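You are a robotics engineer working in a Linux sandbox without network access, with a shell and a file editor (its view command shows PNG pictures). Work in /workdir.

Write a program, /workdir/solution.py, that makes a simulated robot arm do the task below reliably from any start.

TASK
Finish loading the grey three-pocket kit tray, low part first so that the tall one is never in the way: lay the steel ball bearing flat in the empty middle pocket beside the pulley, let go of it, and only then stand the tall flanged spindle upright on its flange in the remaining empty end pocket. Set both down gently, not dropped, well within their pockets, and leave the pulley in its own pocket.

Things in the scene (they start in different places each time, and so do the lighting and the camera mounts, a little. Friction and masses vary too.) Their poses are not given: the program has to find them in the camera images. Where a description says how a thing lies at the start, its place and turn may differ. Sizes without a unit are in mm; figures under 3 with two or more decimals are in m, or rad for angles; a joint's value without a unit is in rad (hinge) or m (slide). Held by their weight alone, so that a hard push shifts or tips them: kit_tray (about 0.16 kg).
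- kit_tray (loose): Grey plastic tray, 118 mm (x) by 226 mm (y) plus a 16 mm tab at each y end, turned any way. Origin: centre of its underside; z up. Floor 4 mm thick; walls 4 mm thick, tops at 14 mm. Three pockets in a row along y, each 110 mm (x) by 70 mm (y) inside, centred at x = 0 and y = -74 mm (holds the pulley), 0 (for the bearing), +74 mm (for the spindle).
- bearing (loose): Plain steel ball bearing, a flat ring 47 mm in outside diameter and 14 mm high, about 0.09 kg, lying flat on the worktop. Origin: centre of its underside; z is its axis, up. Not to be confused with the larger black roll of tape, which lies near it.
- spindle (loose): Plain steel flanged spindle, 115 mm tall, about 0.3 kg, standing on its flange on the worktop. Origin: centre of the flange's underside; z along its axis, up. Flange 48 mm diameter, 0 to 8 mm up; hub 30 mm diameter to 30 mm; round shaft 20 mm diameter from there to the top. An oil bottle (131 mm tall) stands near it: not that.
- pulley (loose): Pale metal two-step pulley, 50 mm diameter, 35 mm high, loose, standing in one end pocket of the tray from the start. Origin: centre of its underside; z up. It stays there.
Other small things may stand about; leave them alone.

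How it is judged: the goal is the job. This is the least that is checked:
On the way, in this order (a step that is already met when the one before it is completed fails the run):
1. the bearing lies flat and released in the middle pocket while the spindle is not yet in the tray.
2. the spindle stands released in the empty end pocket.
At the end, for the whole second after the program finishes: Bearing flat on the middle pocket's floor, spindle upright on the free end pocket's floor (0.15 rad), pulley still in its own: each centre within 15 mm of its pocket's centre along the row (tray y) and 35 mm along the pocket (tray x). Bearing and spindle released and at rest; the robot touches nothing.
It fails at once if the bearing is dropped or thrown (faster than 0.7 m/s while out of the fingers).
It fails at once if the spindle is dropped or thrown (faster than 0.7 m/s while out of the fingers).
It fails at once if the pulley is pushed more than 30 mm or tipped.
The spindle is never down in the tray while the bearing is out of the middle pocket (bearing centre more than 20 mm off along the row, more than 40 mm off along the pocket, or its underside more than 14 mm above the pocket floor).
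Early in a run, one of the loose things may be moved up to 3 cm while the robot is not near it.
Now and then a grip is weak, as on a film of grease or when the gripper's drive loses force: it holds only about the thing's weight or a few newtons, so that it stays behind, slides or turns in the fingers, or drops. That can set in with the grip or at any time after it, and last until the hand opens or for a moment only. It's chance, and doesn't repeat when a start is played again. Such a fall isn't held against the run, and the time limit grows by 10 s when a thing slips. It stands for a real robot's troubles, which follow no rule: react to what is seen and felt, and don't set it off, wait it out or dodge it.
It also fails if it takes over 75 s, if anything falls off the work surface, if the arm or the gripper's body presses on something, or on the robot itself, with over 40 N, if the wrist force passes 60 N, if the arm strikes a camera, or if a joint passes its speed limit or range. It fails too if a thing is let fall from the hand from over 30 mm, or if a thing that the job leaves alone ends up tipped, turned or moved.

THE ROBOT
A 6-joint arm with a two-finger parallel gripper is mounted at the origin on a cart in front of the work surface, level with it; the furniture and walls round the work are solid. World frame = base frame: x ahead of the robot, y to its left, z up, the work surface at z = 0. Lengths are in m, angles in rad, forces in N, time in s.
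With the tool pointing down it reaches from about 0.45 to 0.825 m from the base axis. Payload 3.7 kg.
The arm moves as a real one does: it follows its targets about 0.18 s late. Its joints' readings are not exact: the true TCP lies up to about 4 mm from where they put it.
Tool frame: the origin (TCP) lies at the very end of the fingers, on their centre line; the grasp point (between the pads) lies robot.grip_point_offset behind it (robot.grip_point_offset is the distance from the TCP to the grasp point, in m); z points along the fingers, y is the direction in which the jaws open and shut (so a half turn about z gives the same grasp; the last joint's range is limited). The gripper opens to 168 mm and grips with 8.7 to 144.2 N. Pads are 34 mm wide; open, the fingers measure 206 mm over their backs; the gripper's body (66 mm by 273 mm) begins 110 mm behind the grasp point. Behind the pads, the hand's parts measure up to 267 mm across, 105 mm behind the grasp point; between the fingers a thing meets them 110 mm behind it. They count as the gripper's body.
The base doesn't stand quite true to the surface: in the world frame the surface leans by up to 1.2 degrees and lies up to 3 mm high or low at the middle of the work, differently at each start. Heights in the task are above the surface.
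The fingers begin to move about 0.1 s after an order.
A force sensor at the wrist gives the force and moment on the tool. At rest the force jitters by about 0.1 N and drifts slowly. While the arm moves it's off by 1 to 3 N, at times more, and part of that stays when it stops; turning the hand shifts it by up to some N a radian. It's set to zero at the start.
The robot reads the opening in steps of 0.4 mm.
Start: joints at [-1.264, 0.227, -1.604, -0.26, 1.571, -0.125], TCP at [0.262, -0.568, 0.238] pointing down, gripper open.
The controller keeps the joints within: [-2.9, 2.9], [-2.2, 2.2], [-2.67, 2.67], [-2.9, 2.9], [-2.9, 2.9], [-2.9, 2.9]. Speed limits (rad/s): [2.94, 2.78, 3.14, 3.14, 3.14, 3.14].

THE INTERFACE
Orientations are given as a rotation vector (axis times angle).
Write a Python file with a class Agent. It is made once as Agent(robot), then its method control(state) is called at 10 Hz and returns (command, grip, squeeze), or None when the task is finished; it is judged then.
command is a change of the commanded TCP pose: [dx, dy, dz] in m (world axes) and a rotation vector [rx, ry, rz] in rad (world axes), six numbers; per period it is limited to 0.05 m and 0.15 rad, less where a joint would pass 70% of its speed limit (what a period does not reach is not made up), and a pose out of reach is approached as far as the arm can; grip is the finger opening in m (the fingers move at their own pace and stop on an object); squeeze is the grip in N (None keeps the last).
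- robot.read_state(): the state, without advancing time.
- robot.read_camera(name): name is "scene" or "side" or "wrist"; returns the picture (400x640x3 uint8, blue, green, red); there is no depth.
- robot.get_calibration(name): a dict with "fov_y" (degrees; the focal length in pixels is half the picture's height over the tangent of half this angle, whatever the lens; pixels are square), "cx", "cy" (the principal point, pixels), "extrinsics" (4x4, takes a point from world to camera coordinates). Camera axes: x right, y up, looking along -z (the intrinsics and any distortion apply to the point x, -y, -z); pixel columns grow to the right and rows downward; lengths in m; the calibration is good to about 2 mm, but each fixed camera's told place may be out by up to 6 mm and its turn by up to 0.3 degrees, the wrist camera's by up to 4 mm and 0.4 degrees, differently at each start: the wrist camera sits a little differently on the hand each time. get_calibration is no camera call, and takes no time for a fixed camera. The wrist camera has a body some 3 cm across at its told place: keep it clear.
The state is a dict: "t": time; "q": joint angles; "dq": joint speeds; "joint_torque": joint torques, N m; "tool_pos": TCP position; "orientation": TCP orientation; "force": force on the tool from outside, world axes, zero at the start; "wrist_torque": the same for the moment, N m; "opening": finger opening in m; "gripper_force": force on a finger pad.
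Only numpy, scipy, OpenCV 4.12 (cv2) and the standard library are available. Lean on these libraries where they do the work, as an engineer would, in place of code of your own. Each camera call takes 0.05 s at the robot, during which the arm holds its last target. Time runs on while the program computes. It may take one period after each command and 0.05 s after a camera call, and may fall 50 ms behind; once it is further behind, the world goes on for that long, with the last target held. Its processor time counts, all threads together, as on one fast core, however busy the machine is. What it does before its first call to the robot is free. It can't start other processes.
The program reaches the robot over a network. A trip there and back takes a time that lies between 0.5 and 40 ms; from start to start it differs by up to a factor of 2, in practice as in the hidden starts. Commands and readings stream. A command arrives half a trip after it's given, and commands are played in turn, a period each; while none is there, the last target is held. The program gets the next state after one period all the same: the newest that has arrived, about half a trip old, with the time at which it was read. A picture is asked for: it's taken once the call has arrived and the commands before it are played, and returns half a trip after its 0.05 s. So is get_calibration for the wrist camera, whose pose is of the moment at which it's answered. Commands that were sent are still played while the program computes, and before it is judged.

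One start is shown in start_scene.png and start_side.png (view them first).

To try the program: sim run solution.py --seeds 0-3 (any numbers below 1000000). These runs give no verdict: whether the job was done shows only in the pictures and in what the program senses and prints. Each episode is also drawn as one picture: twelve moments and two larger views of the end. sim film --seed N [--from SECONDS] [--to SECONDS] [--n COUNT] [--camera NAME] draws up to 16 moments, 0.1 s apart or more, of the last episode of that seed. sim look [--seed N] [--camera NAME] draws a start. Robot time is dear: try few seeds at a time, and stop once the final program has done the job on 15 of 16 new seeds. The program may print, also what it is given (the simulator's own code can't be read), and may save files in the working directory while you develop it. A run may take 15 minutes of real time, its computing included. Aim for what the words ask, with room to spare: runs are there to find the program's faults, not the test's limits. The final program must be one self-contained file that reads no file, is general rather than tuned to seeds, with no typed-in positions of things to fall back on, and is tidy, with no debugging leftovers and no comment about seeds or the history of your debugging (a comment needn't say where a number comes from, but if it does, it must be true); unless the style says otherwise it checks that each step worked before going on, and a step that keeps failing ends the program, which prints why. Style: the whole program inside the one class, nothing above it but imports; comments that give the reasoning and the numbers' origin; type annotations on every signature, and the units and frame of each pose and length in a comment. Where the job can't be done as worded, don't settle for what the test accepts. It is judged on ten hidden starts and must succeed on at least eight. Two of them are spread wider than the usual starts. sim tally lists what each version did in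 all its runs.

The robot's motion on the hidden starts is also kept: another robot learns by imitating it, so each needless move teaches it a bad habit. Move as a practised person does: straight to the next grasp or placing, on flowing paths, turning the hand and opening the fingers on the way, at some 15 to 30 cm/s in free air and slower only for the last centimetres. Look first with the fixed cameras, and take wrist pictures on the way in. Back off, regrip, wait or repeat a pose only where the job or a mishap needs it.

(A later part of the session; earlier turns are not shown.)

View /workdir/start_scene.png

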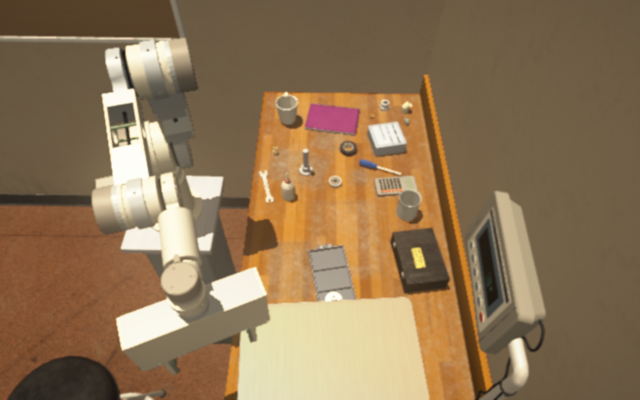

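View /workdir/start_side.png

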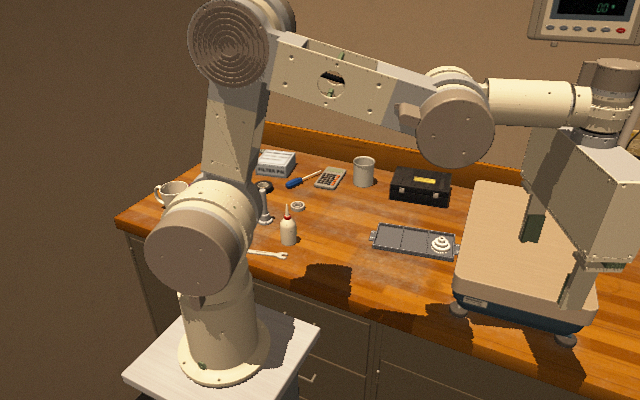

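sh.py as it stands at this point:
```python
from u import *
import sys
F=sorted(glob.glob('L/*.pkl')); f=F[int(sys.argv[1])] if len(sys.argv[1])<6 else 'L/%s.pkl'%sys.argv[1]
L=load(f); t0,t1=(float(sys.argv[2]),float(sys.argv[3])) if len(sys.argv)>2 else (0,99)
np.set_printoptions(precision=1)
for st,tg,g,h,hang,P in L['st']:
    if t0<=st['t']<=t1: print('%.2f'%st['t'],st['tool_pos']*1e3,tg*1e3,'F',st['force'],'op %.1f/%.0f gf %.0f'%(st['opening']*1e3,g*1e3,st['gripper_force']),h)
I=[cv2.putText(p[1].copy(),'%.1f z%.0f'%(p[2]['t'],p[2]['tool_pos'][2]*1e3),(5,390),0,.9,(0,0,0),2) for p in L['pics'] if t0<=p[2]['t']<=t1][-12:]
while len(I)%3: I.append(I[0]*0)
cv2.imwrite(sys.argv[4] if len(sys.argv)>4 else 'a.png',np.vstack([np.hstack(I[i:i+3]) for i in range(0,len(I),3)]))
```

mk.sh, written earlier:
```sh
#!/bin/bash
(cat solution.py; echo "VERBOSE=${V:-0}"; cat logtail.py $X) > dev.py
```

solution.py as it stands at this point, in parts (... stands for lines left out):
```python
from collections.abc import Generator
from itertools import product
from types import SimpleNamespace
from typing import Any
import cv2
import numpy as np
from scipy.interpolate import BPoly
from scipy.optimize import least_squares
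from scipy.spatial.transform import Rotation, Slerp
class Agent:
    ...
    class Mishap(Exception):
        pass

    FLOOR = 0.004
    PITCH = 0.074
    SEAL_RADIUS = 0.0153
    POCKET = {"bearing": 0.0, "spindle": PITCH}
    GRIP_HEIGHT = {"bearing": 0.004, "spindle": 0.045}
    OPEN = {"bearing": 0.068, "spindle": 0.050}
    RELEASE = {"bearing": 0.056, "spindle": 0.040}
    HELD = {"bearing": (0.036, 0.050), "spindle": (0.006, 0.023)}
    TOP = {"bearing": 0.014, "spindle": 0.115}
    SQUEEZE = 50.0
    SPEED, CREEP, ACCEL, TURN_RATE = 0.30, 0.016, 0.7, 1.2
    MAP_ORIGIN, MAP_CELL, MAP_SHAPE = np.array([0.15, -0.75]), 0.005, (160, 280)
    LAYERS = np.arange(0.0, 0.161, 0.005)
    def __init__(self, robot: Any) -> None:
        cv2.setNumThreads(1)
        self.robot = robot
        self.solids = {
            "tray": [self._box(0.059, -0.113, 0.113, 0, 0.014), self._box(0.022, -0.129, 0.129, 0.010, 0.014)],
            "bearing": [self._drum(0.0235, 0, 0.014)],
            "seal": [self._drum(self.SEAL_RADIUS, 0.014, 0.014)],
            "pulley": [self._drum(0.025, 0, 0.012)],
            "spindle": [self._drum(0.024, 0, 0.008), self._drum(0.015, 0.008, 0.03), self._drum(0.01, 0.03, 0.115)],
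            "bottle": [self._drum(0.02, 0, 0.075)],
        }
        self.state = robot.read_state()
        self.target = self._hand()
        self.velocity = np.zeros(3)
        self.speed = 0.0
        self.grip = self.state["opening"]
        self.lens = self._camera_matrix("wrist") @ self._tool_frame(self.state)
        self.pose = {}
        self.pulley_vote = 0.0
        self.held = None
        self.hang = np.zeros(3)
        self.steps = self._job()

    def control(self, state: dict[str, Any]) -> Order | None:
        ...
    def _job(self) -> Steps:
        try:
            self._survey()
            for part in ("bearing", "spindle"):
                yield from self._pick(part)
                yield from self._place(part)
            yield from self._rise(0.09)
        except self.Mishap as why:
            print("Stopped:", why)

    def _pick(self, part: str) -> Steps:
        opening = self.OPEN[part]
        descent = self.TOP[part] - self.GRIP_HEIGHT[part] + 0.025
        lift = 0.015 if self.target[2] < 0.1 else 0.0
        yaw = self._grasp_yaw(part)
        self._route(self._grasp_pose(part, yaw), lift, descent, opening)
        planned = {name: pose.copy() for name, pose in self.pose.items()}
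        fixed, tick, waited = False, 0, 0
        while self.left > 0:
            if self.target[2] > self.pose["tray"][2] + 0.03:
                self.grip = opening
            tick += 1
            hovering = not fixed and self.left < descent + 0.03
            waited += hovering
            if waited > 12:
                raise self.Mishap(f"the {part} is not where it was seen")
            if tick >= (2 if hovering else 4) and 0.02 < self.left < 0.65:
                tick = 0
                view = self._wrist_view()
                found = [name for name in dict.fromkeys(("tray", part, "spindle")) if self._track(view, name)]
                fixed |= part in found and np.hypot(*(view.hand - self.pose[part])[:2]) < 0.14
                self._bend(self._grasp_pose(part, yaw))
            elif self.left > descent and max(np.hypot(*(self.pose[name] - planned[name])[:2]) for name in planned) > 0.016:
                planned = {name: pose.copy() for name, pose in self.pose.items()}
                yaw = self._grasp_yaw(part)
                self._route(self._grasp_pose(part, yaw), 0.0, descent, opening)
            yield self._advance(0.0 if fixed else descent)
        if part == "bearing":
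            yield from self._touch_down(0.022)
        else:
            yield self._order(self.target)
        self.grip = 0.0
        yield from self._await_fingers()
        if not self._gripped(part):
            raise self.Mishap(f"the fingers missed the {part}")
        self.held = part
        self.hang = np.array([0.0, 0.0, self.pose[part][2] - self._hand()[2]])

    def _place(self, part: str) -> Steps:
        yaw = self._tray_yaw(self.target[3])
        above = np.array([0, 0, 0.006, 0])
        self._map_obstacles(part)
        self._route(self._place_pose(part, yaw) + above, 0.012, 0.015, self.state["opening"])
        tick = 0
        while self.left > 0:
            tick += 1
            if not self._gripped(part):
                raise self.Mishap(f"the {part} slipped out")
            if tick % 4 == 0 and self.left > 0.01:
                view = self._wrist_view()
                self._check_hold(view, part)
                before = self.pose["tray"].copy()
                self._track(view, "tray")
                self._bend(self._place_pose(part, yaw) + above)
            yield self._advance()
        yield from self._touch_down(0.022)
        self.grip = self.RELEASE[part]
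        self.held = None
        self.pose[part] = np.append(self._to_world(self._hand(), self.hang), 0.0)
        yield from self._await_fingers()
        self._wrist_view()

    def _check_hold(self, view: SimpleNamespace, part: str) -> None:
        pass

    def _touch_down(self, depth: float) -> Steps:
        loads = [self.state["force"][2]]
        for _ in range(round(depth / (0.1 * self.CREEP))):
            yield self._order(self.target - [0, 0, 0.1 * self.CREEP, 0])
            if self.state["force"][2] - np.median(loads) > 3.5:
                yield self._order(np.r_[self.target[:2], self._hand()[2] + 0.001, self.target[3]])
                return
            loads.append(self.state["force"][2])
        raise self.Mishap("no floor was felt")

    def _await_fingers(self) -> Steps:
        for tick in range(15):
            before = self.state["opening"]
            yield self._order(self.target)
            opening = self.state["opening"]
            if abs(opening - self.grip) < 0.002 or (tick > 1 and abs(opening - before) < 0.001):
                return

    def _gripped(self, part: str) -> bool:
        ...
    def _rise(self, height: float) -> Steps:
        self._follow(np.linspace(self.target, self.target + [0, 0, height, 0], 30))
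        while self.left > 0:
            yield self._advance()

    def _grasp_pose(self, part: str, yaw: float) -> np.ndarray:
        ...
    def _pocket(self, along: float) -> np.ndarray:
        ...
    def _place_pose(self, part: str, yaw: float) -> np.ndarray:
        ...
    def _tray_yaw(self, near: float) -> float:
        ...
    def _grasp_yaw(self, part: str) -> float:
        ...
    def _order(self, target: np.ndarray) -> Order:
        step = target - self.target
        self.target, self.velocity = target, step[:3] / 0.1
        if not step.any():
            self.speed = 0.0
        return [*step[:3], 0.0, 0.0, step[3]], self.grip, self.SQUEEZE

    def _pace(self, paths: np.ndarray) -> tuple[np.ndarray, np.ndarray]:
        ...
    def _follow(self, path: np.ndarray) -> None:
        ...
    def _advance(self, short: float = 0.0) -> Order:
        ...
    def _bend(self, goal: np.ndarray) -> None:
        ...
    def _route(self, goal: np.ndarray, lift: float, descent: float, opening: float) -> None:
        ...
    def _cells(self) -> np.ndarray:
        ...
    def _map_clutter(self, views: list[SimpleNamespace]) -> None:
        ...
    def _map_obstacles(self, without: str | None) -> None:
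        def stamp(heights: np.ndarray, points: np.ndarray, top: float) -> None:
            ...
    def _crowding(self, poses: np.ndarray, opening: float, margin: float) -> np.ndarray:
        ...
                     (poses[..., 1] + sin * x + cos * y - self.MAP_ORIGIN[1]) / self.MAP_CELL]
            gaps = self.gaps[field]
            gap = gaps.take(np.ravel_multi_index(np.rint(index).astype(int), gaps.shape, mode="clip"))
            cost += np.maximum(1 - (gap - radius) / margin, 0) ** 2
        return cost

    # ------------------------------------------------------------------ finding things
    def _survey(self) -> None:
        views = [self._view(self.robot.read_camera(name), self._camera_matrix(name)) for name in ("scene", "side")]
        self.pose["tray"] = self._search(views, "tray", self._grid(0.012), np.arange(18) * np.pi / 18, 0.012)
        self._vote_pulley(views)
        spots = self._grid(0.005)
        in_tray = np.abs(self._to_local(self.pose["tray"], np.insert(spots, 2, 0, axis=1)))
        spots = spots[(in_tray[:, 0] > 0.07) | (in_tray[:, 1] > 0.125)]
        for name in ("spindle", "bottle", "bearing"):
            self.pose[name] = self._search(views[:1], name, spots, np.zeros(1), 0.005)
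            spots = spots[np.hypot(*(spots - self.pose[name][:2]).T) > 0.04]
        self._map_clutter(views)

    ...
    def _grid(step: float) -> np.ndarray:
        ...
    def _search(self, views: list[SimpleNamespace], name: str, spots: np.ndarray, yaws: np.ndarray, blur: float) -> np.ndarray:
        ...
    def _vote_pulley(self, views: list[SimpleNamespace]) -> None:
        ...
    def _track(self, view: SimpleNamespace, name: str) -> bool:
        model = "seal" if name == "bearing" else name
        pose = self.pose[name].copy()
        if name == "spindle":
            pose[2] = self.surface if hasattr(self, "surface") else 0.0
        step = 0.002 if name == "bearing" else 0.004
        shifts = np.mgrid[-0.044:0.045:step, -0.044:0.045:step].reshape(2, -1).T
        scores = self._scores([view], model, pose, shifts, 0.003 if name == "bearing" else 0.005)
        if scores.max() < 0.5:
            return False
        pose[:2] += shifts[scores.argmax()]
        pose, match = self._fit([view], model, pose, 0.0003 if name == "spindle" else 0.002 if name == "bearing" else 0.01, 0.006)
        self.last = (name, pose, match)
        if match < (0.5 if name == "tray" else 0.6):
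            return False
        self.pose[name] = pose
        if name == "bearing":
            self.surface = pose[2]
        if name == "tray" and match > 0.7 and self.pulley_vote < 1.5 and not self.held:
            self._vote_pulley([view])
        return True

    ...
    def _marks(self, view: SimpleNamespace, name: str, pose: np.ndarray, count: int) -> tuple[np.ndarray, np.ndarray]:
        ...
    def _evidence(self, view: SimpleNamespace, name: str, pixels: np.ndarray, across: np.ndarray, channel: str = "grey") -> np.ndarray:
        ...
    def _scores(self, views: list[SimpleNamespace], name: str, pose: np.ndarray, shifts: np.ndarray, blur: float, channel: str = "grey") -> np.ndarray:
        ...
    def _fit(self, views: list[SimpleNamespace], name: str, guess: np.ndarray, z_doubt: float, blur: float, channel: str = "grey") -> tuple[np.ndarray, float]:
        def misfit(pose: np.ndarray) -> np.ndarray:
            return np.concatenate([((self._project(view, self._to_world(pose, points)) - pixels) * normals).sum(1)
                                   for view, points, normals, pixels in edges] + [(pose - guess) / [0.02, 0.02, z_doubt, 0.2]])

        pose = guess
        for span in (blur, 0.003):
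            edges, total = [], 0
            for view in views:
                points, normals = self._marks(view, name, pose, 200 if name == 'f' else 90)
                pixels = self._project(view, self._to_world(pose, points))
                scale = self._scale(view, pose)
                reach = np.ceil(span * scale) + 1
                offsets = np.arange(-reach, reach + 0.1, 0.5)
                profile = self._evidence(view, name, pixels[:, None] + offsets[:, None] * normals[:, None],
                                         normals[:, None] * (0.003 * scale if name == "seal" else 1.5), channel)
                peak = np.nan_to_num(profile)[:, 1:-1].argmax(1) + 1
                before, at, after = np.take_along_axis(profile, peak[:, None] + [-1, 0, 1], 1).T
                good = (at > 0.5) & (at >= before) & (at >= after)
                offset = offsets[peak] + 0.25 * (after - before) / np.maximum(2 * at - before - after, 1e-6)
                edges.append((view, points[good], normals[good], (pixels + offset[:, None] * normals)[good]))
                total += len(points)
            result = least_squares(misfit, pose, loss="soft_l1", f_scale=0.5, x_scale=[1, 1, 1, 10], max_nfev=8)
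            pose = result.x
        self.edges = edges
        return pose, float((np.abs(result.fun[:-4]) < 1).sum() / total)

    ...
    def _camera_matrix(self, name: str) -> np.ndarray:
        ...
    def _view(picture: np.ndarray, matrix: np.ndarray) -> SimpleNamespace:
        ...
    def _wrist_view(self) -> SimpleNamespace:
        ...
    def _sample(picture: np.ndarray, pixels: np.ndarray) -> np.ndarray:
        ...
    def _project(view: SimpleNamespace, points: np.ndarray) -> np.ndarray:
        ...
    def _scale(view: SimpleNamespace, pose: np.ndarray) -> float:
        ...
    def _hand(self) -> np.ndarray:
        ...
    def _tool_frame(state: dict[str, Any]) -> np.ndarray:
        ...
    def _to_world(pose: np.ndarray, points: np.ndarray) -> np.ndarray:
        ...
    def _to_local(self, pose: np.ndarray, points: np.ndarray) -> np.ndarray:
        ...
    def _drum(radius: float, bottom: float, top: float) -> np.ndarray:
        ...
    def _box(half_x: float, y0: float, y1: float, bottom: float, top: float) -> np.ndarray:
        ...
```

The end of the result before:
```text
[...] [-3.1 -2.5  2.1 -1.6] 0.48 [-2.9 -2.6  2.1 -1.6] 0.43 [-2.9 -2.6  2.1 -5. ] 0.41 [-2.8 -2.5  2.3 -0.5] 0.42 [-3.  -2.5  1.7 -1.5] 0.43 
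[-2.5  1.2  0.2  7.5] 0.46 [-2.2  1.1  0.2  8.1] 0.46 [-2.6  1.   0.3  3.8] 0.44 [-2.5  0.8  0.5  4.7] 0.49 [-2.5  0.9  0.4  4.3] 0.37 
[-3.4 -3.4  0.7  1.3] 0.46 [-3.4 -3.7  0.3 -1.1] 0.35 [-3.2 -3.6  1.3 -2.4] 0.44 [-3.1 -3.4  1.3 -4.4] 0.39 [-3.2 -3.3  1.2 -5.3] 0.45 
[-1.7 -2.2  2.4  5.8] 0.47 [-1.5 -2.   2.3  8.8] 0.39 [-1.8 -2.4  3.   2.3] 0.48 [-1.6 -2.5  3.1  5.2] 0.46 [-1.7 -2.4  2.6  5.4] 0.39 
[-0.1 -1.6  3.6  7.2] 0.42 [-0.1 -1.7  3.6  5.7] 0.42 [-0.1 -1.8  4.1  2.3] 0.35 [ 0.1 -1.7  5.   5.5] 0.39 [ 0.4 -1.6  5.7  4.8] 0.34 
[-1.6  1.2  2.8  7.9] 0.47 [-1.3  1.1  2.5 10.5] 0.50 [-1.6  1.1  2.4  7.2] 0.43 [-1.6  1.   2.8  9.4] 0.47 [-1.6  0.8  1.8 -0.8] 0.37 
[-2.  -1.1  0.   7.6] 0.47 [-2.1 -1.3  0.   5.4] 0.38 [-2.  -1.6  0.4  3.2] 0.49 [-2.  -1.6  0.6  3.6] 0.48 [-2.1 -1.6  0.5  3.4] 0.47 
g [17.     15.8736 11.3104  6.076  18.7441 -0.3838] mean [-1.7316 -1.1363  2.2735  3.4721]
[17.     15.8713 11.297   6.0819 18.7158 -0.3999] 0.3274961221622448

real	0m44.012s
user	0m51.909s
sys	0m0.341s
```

```bash
cd /workdir; python3 - <<'E'
s=open('solution.py').read()
s=s.replace("200 if name == 'f' else 90","200 if name == \"fingers\" else 90").replace("        self.edges = edges\n","")
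s=s.replace('''    def _survey(self) -> None:
''','''    def _align_wrist_camera(self) -> None:
        inner = self.state["opening"] / 2 - 0.0004
        pad = ((0.0, 0.006), (0.0113, 0.0), (0.0159, 0.0), (0.0159, 0.009), (0.0, 0.009))
        self.solids["fingers"] = [self._box(0.017, side * (inner + 0.009), side * (inner + 0.019), 0, 0.095) for side in (-1, 1)]
        self.solids["fingers"] += [np.array([[half * x, side * (inner + y), z] for x, y in pad for z in (0, 0.07)])
                                   for side in (-1, 1) for half in (-1, 1)]
        flip = np.diag([1.0, -1.0, -1.0, 1.0])
        view = self._view(self.robot.read_camera("wrist"), self.lens @ flip)
        view.colour[294:] = np.nan
        shifts = np.mgrid[-0.007:0.0071:0.001, -0.007:0.0071:0.001, -0.007:0.0071:0.002].reshape(3, -1).T
        shift = shifts[self._scores([view], "fingers", np.zeros(4), shifts, 0.0012, "colour").argmax()]
        seen, match = self._fit([view], "fingers", np.append(shift, 0), 0.01, 0.003, "colour")
        print("fingers", seen * 1000, match)
        if match > 0.25:
            error = self._tool_frame({"orientation": [0, 0, seen[3]], "tool_pos": seen[:3]})
            self.lens = self.lens @ flip @ error @ flip

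    def _survey(self) -> None:
''')
s=s.replace("            self._survey()\n","            self._survey()\n            self._align_wrist_camera()\n")
s=s.replace('"bearing": 0.004, "spindle": 0.045','"bearing": 0.0025, "spindle": 0.045')
s=s.replace('''        if part == "bearing":
            yield from self._touch_down(0.022)
        else:
            yield self._order(self.target)
        self.grip = 0.0
''','''        yield self._order(self.target)
        self.grip, self.squeeze = 0.0, self.SQUEEZE
''')
s=s.replace("self.grip, self.SQUEEZE\n\n    def _pace","self.grip, self.squeeze\n\n    def _pace").replace("        self.pose = {}\n","        self.pose = {}\n        self.squeeze = self.SQUEEZE\n")
s=s.replace("np.hypot(*(view.hand - self.pose[part])[:2]) < 0.14","np.linalg.norm(view.hand[:3] - self.pose[part][:3] - [0, 0, self.TOP[part]]) < 0.10")
s=s.replace("[0, 0, 0.006, 0]","[0, 0, 0.0015, 0]")
s=s.replace('''            yield self._advance()
        yield from self._touch_down(0.022)''','''            if self.left < 0.015:
                self.squeeze = 12.0
            yield self._advance()
        yield from self._touch_down(0.010)''')
s=s.replace("depth / (0.1 * self.CREEP)","depth / 0.0006").replace("[0, 0, 0.1 * self.CREEP, 0]","[0, 0, 0.0006, 0]").replace("self._hand()[2] + 0.001,","self._hand()[2],")
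s=s.replace('0.002 if name == "bearing" else 0.01, 0.006','0.01, 0.006')
s=s.replace('''    def _check_hold(self, view: SimpleNamespace, part: str) -> None:
        pass
''','''    def _check_hold(self, view: SimpleNamespace, part: str) -> None:
        if part == "bearing":
            pose, match = self._fit([view], "seal", np.append(self._to_world(view.hand, self.hang), 0), 0.01, 0.004)
            print("hang", self.hang * 1000, self._to_local(view.hand, pose[:3]) * 1000, match)
''')
open('solution.py','w').write(s)
E
V=1 ./mk.sh; sim run dev.py --seeds 1; python3 sh.py -1 4 99 a.png
```

View /workdir/a.png

```text
seed 1: ran (17.57 s, 0.44 s of it while the program computed)
  peaks (forces smoothed over 0.04 s; joint_speed as a share of its limit): {'wrist_N': 19.04, 'joint_speed': 0.31}
  printed:
    LOG 1799223872890
    fingers [-1.7  1.2  3.2  5.7] 0.45918367346938777
    2.0 tray [ 571.8  -88.6   -4.  2817.6] left 637
    2.5 tray [ 571.5  -90.5   -6.8 2813.6] left 517
    2.5 bearing [581.9 234.7  -0.5 -34.3] left 517
    2.5 spindle [ 512.2  194.3   -0.5 -534.7] left 517
    2.9 tray [ 571.5  -90.    -7.7 2818.5] left 397
    2.9 bearing [581.2 236.8  -2.  -28.2] left 397
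    2.9 spindle [ 511.7  194.5   -2.  -553.5] left 397
    3.4 tray [ 570.7  -92.5   -5.8 2816. ] left 277
    3.4 bearing [581.7 235.2  -2.1 -29.5] left 277
    3.4 spindle [ 511.6  193.    -2.1 -511.6] left 277
    3.8 bearing [582.5 236.9  -2.5 -25. ] left 157
    3.8 spindle [ 510.7  193.6   -2.5 -503.5] left 157
    4.3 bearing [575.  218.6  -1.1 -26.2] left 53
    hang [ 0.   0.  -4.5] [ 0.7 -0.4 -5.8] 1.0
    hang [ 0.   0.  -4.5] [ 0.6 -0.4 -6. ] 1.0
    hang [ 0.   0.  -4.5] [ 0.5 -0.3 -6.2] 1.0
    hang [ 0.   0.  -4.5] [ 0.4 -0.3 -6.2] 1.0
    hang [ 0.   0.  -4.5] [ 0.4 -0.3 -6.5] 1.0
    hang [ 0.   0.  -4.5] [ 0.3 -0.3 -6.8] 1.0
    10.0 spindle [ 511.1  194.7   -1.1 -574.2] left 232
    10.5 spindle [ 512.1  194.    -1.1 -635. ] left 130
    10.9 spindle [ 512.3  194.5   -1.1 -641.4] left 74
    13.8 tray [ 572.8  -91.4   -7.5 2819.2] left 110
    14.3 tray [ 572.6  -91.1   -5.6 2819. ] left 22
    END t=16.1
seed 1 drawn, picture: /workdir/pics/film_34_1.png
1 run
4.08 [566.  197.  133.9] [580.8 232.8  71.8 669.3] F [-0.1  3.5  1.6] op 68.1/68 gf 0 None
4.17 [573.6 213.1 114.8] [582.1 236.   53.1 669.3] F [1.1 3.5 1.8] op 68.1/68 gf 0 None
4.28 [577.4 225.3  90.2] [578.9 228.2  35.8 669.3] F [ 2.2  4.3 -0.4] op 68.1/68 gf 0 None
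4.43 [578.6 233.6  58.3] [575.3 219.2  21.3 669.3] F [ 0.3  3.9 -1.5] op 68.1/68 gf 0 None
4.53 [579.7 232.4  47.1] [575.  218.6  10.3 669.3] F [1.4 4.2 1.2] op 68.1/68 gf 0 None
4.63 [577.6 226.4  33.7] [575.  218.6   3.6 669.3] F [ 1.7  2.4 -0.1] op 68.1/68 gf 0 None
4.73 [575.8 221.6  21. ] [575.  218.6   1.4 669.3] F [0.6 2.1 0.2] op 68.1/68 gf 0 None
4.83 [574.9 219.9  11.1] [575.  218.6   1.4 669.3] F [ 0.1  2.6 -0.4] op 68.1/68 gf 0 None
4.93 [574.6 219.3   5.2] [575.  218.6   1.4 669.3] F [-0.3  2.6 -1.1] op 68.1/0 gf 0 None
5.03 [574.9 219.    3.3] [575.  218.6   1.4 669.3] F [ 0.1  2.5 -0.1] op 68.1/0 gf 0 None
5.13 [575.6 218.8   3.4] [575.  218.6   1.4 669.3] F [0.6 3.  0.5] op 58.3/0 gf 0 None
5.23 [575.8 218.7   3.4] [575.  218.6   1.4 669.3] F [0.1 2.8 2.6] op 45.6/0 gf 50 None
5.33 [576.  218.6   3.4] [575.  218.6   5.1 669.3] F [-1.3  3.5  7.8] op 45.3/0 gf 50 bearing
5.43 [576.1 218.6   3.4] [575.  218.6  15.8 669.4] F [-0.6  3.6  7.4] op 45.3/0 gf 50 bearing
5.53 [574.8 218.2   3.7] [575.  218.5  33.4 670.3] F [ 0.7  3.  -1.8] op 45.3/0 gf 50 bearing
5.63 [573.1 217.7   8.6] [575.  218.   58.1 674.2] F [ 0.7  3.4 -2.9] op 45.3/0 gf 50 bearing
5.78 [574.4 217.9  28.7] [575.  216.4  87.8 684. ] F [ 1.1  3.2 -1.6] op 45.3/0 gf 50 bearing
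5.88 [573.7 217.5  44.4] [574.9 212.4 117.5 702.1] F [-0.3  3.1 -3.9] op 45.3/0 gf 50 bearing
5.98 [573.7 216.5  68.1] [574.8 204.5 144.8 730.5] F [-2.2  1.8 -3.3] op 45.3/0 gf 50 bearing
6.08 [575.  214.1  97.8] [574.7 192.5 166.1 766.1] F [ 1.8  2.7 -0.2] op 45.3/0 gf 50 bearing
6.24 [577.2 206.6 139.5] [574.4 176.1 181.6 808.2] F [0.3 4.7 2.8] op 45.3/0 gf 50 bearing
6.34 [575.2 198.5 154.9] [574.1 154.1 192.2 858.4] F [-1.4  4.  -2.7] op 45.3/0 gf 50 bearing
6.44 [574.7 185.6 170.8] [573.7 125.8 196.9 916.6] F [ 0.8  4.8 -0.4] op 45.3/0 gf 50 bearing
6.54 [574.9 167.4 184.9] [573.3  95.9 195.5 973.7] F [-1.1  5.4 -1. ] op 45.3/0 gf 50 bearing
6.69 [576.  134.7 197.8] [ 572.9   66.6  189.4 1026.5] F [-1.2  1.7  2.2] op 45.3/0 gf 50 bearing
6.79 [575.2 112.6 198.3] [ 572.5   38.3  179.5 1075.2] F [-1.4  4.5 -1.8] op 45.3/0 gf 50 bearing
6.89 [574.5  85.9 194.6] [ 572.2   11.3  166.4 1119.8] F [-0.   2.4 -0.9] op 45.3/0 gf 50 bearing
6.99 [574.5  57.4 187.9] [ 571.8  -13.9  150.1 1159.8] F [-0.4  2.7 -0.7] op 45.3/0 gf 50 bearing
7.15 [573.3  18.9 172.9] [ 571.5  -36.9  130.9 1194.7] F [-1.2  4.7 -1. ] op 45.3/0 gf 50 bearing
7.25 [574.1  -0.2 162.7] [ 571.2  -57.1  108.8 1222.5] F [-0.6  3.6  0. ] op 45.3/0 gf 50 bearing
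7.35 [574.3 -21.9 147.1] [ 571.   -73.    85.  1240.2] F [-2.6  2.1  0.7] op 45.3/0 gf 50 bearing
7.45 [574.  -43.5 127.1] [ 570.9  -83.6   62.7 1245.2] F [0.1 2.5 1.8] op 45.3/0 gf 50 bearing
7.60 [571.6 -67.7  94.9] [ 570.8  -89.5   43.2 1245.2] F [-1.7  2.2 -3.3] op 45.3/0 gf 50 bearing
7.70 [572.6 -77.8  78.7] [ 570.7  -92.1   27.2 1245.2] F [-0.8  1.7  0.6] op 45.3/0 gf 50 bearing
7.80 [572.7 -85.6  60.1] [ 570.7  -92.5   15.2 1245.2] F [-1.6  1.8  0.8] op 45.3/0 gf 50 bearing
7.90 [571.7 -90.3  41.4] [ 570.7  -92.5    7.5 1245.2] F [-1.2  2.4 -1.5] op 45.3/0 gf 50 bearing
8.06 [570.2 -92.6  20.3] [ 570.7  -92.5    4.2 1245.2] F [-2.1  4.6 -2.7] op 46.4/0 gf 12 bearing
8.16 [571.4 -93.   14.5] [ 570.7  -92.5    3.6 1245.2] F [ 0.4  3.  -1.1] op 46.4/0 gf 12 bearing
8.26 [571.6 -93.1   9.6] [ 570.7  -92.5    3.  1245.2] F [-1.1  2.8 -1.4] op 46.4/0 gf 12 bearing
8.36 [572.1 -93.3   7.2] [ 570.7  -92.5    7.2 1245.2] F [-4.1  3.8 19.7] op 46.4/0 gf 12 bearing
8.46 [572.8 -93.5   7.1] [ 570.7  -92.5    7.2 1245.2] F [-4.4  4.3 18.1] op 46.4/56 gf 12 None
8.56 [572.2 -93.3   7.4] [ 570.7  -92.5    7.2 1245.2] F [-0.9  3.2 -0.6] op 46.4/56 gf 12 None
8.66 [571.7 -93.1   8.1] [ 570.7  -92.5    7.2 1245.2] F [-1.1  3.2  0. ] op 53.9/56 gf 0 None
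8.76 [571.5 -93.1   8.4] [ 570.7  -92.5   10.9 1245.2] F [-0.6  3.2  0.2] op 55.7/56 gf 0 None
8.91 [571.  -92.8   8. ] [ 570.7  -92.5   21.6 1245.2] F [-1.1  2.9 -0.4] op 56.1/56 gf 0 None
9.01 [570.  -92.6   9. ] [ 570.6  -91.7   39.2 1249. ] F [-0.7  3.  -1.9] op 56.1/56 gf 0 None
9.11 [568.7 -92.2  14.7] [ 569.8  -87.8   63.5 1268.5] F [-1.4  2.6 -2. ] op 56.1/50 gf 0 None
9.27 [570.3 -92.7  35.6] [ 567.8  -78.3   88.2 1315.2] F [-0.   2.9 -0.2] op 56.1/50 gf 0 None
9.37 [568.5 -90.4  49.9] [ 564.6  -63.2  108.5 1387.9] F [-0.9  1.1 -2.2] op 50.9/50 gf 0 None
9.47 [567.5 -84.5  71.2] [ 560.   -41.3  125.6 1492.1] F [-1.3  2.6 -1.3] op 50.1/50 gf 0 None
9.57 [566.7 -73.5  94.8] [ 554.6  -15.3  137.8 1612.1] F [-0.1  2.4  1.9] op 50.1/50 gf 0 None
9.72 [563.1 -49.5 122. ] [ 549.    11.4  146.1 1732.1] F [-0.8  2.   2. ] op 50.1/50 gf 0 None
9.82 [559.2 -31.2 132.7] [ 543.1   39.2  152.  1852.1] F [1.  1.1 1.8] op 50.1/50 gf 0 None
9.92 [554.1  -7.4 141.9] [ 537.    68.2  156.1 1970.9] F [-1.5  2.7 -0.1] op 50.1/50 gf 0 None
10.02 [548.9  19.4 149.9] [ 530.9   97.5  158.7 2082.5] F [-1.3  3.6 -0.2] op 50.1/50 gf 0 None
10.18 [540.8  58.7 157.6] [ 525.2  125.4  159.8 2176.2] F [-1.4  3.9  1.5] op 50.1/50 gf 0 None
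10.28 [536.   80.1 159.5] [ 520.4  149.2  159.2 2241.8] F [-0.9 -0.6  1.2] op 50.1/50 gf 0 None
10.38 [530.5 105.6 160.8] [ 516.4  168.6  156.8 2277.2] F [-1.   2.1  0.8] op 50.1/50 gf 0 None
10.47 [524.6 131.1 160.8] [ 513.4  183.3  152.4 2282.4] F [-0.9  2.5  0.2] op 50.1/50 gf 0 None
10.62 [517.8 160.4 159. ] [ 511.7  192.1  145.7 2282.4] F [-1.1  2.9 -1.4] op 50.1/50 gf 0 None
10.72 [515.8 173.1 156.3] [ 511.4  194.4  135.3 2282.4] F [-2.6  2.5 -0.2] op 50.1/50 gf 0 None
10.82 [514.8 184.  151.5] [ 511.7  194.2  117.8 2282.4] F [-2.7  5.   1.7] op 50.1/50 gf 0 None
10.93 [513.5 190.5 142.5] [ 512.1  194.2   95.5 2282.4] F [-2.1  3.3  1.1] op 50.1/50 gf 0 None
11.07 [512.4 193.  123.2] [ 512.2  194.5   76.6 2282.4] F [-3.9  2.7  1.2] op 50.1/50 gf 0 None
11.18 [513.9 193.5 109.3] [ 512.3  194.5   62.  2282.4] F [-2.5  2.4  2. ] op 50.1/50 gf 0 None
11.28 [513.7 193.5  90.8] [ 512.3  194.5   51.6 2282.4] F [-1.7  3.4  0.1] op 50.1/50 gf 0 None
11.38 [512.6 193.3  72.7] [ 512.3  194.5   45.9 2282.4] F [-1.7  3.  -0.4] op 50.1/50 gf 0 None
11.47 [511.9 193.2  59. ] [ 512.3  194.5   43.9 2282.4] F [-1.5  1.9 -2. ] op 50.1/50 gf 0 None
11.57 [511.6 193.1  50.1] [ 512.3  194.5   43.9 2282.4] F [-2.3  2.3 -1.4] op 50.1/50 gf 0 None
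11.68 [511.9 193.3  46. ] [ 512.3  194.5   43.9 2282.4] F [-2.3  1.8 -1.2] op 50.1/0 gf 0 None
11.78 [512.6 193.8  45.4] [ 512.3  194.5   43.9 2282.4] F [-2.1  2.6 -0.6] op 50.1/0 gf 0 None
11.88 [513.1 194.1  45.8] [ 512.3  194.5   43.9 2282.4] F [-2.3  2.1  0.1] op 40.4/0 gf 0 None
11.97 [513.1 194.2  45.7] [ 512.3  194.5   43.9 2282.4] F [-2.1  1.9  0.1] op 25.4/0 gf 0 None
12.07 [513.1 194.2  45.5] [ 512.3  194.5   43.9 2282.4] F [-3.5  1.8  6.7] op 19.1/0 gf 50 None
12.18 [513.2 194.2  45.5] [ 512.3  194.5   47.6 2282.4] F [-3.8  1.7  7.8] op 19.1/0 gf 50 spindle
12.28 [513.2 194.2  45.5] [ 512.3  194.5   58.3 2281.2] F [-3.   1.8  6.8] op 19.1/0 gf 50 spindle
12.38 [511.6 193.9  45.7] [ 512.5  191.6   75.6 2252.6] F [-2.   2.  -4.9] op 19.1/0 gf 50 spindle
12.47 [509.2 193.3  50.2] [ 513.5  181.7   98.1 2190.1] F [-3.1  2.5 -6.6] op 19.1/0 gf 50 spindle
12.63 [511.8 192.1  71.3] [ 515.3  163.8  120.9 2104.8] F [-1.6  3.9 -1.8] op 19.1/0 gf 50 spindle
12.73 [511.1 186.4  84.7] [ 517.5  140.6  139.8 2013.2] F [-3.   3.7 -4.5] op 19.1/0 gf 50 spindle
12.83 [512.7 174.2 104.5] [ 520.1  114.5  154.1 1921.9] F [-1.7  4.6 -4.1] op 19.1/0 gf 50 spindle
12.93 [516.2 155.5 126.4] [ 522.8   86.5  164.7 1832.2] F [ 0.1  4.7 -1. ] op 19.1/0 gf 50 spindle
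13.08 [520.8 123.4 150.6] [ 525.6   57.4  171.3 1745.1] F [-1.9  4.7 -1.8] op 19.1/0 gf 50 spindle
13.18 [521.8 102.6 158.9] [ 528.5   27.8  174.6 1660.7] F [-1.9  5.9 -2.9] op 19.1/0 gf 50 spindle
13.28 [524.2  76.9 166.5] [ 531.4   -2.1  174.7 1579.2] F [-0.6  5.3 -3.4] op 19.1/0 gf 50 spindle
13.38 [527.4  48.2 172.4] [ 534.3  -31.7  171.3 1501.2] F [-1.9  4.4 -3.9] op 19.1/0 gf 50 spindle
13.54 [531.1   6.9 175.4] [ 537.1  -60.7  164.3 1427.6] F [-2.3  2.8 -2.8] op 19.1/0 gf 50 spindle
13.64 [533.  -14.7 174.1] [ 539.9  -88.6  153.7 1359.9] F [-1.   4.8 -4. ] op 19.1/0 gf 50 spindle
13.74 [536.  -41.  169.9] [ 542.4 -114.5  138.8 1301.5] F [ 0.2  2.8 -1.5] op 19.1/0 gf 50 spindle
13.84 [539.  -69.  161.8] [ 545.2 -135.6  119.9 1260.6] F [-0.2  2.7 -4.2] op 19.1/0 gf 50 spindle
13.99 [ 541.1 -104.8  143.8] [ 547.6 -149.8  100.  1245.6] F [-0.7  1.9 -4.3] op 19.1/0 gf 50 spindle
14.09 [ 544.2 -122.7  131.9] [ 549.  -157.9   81.5 1245.2] F [-0.3  3.3 -1.8] op 19.1/0 gf 50 spindle
14.19 [ 547.5 -139.2  115.7] [ 549.3 -161.2   66.2 1245.2] F [ 1.7  0.8 -0. ] op 19.1/0 gf 50 spindle
14.29 [ 548.8 -151.1   96.4] [ 549.2 -161.4   56.3 1245.2] F [-0.5  2.2 -2.9] op 19.1/0 gf 50 spindle
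14.45 [ 547.9 -159.1   70.9] [ 549.1 -161.3   49.3 1245.2] F [-2.3  3.7 -6.3] op 19.1/0 gf 50 spindle
14.55 [ 548.9 -160.8   63.1] [ 549.1 -161.3   46.6 1245.2] F [-0.9  3.3 -3.9] op 19.4/0 gf 12 spindle
14.65 [ 549.6 -161.3   56.2] [ 549.1 -161.3   46.  1245.2] F [-0.4  2.6 -3.6] op 19.4/0 gf 12 spindle
14.75 [ 549.1 -161.2   50.4] [ 549.1 -161.3   45.4 1245.2] F [-0.4  3.  -5.1] op 19.4/0 gf 12 spindle
14.85 [ 550.5 -161.7   49.2] [ 549.1 -161.3   49.2 1245.2] F [-2.1  4.6 12.1] op 19.8/0 gf 12 spindle
14.95 [ 551.1 -162.1   49.2] [ 549.1 -161.3   49.2 1245.2] F [-2.8  4.9 10.9] op 19.8/40 gf 12 None
15.05 [ 550.6 -161.9   49.4] [ 549.1 -161.3   49.2 1245.2] F [-1.1  3.   1.6] op 19.4/40 gf 12 None
15.15 [ 550.1 -161.7   49.9] [ 549.1 -161.3   49.2 1245.2] F [-1.1  2.6  0.2] op 29.2/40 gf 0 None
15.25 [ 549.8 -161.7   50.1] [ 549.1 -161.3   52.9 1245.2] F [-0.7  3.1 -0.3] op 38.5/40 gf 0 None
15.40 [ 549.3 -161.6   49.8] [ 549.1 -161.3   63.5 1245.2] F [-0.3  3.  -0.2] op 40.0/40 gf 0 None
15.50 [ 548.  -161.1   50.6] [ 549.1 -161.3   81.2 1245.2] F [-0.3  2.9 -1.7] op 40.0/40 gf 0 None
15.60 [ 547.5 -160.9   56.8] [ 549.1 -161.3  101.3 1245.2] F [-1.4  2.8 -2.2] op 40.0/40 gf 0 None
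15.70 [ 548.  -161.2   70.2] [ 549.1 -161.3  117.2 1245.2] F [-1.4  2.  -2.4] op 40.0/40 gf 0 None
15.80 [ 549.  -161.6   88.5] [ 549.1 -161.3  128.8 1245.2] F [-0.5  3.1 -1.4] op 40.0/40 gf 0 None
15.90 [ 550.  -162.1  107.2] [ 549.1 -161.3  136.2 1245.2] F [-0.5  3.1 -0.6] op 40.0/40 gf 0 None
16.00 [ 550.4 -162.2  122.1] [ 549.1 -161.3  139.2 1245.2] F [-0.   1.9  1.5] op 40.0/40 gf 0 None
16.10 [ 550.3 -162.2  132.3] [ 549.1 -161.3  139.2 1245.2] F [-1.4  2.4  0.7] op 40.0/40 gf 0 None
```

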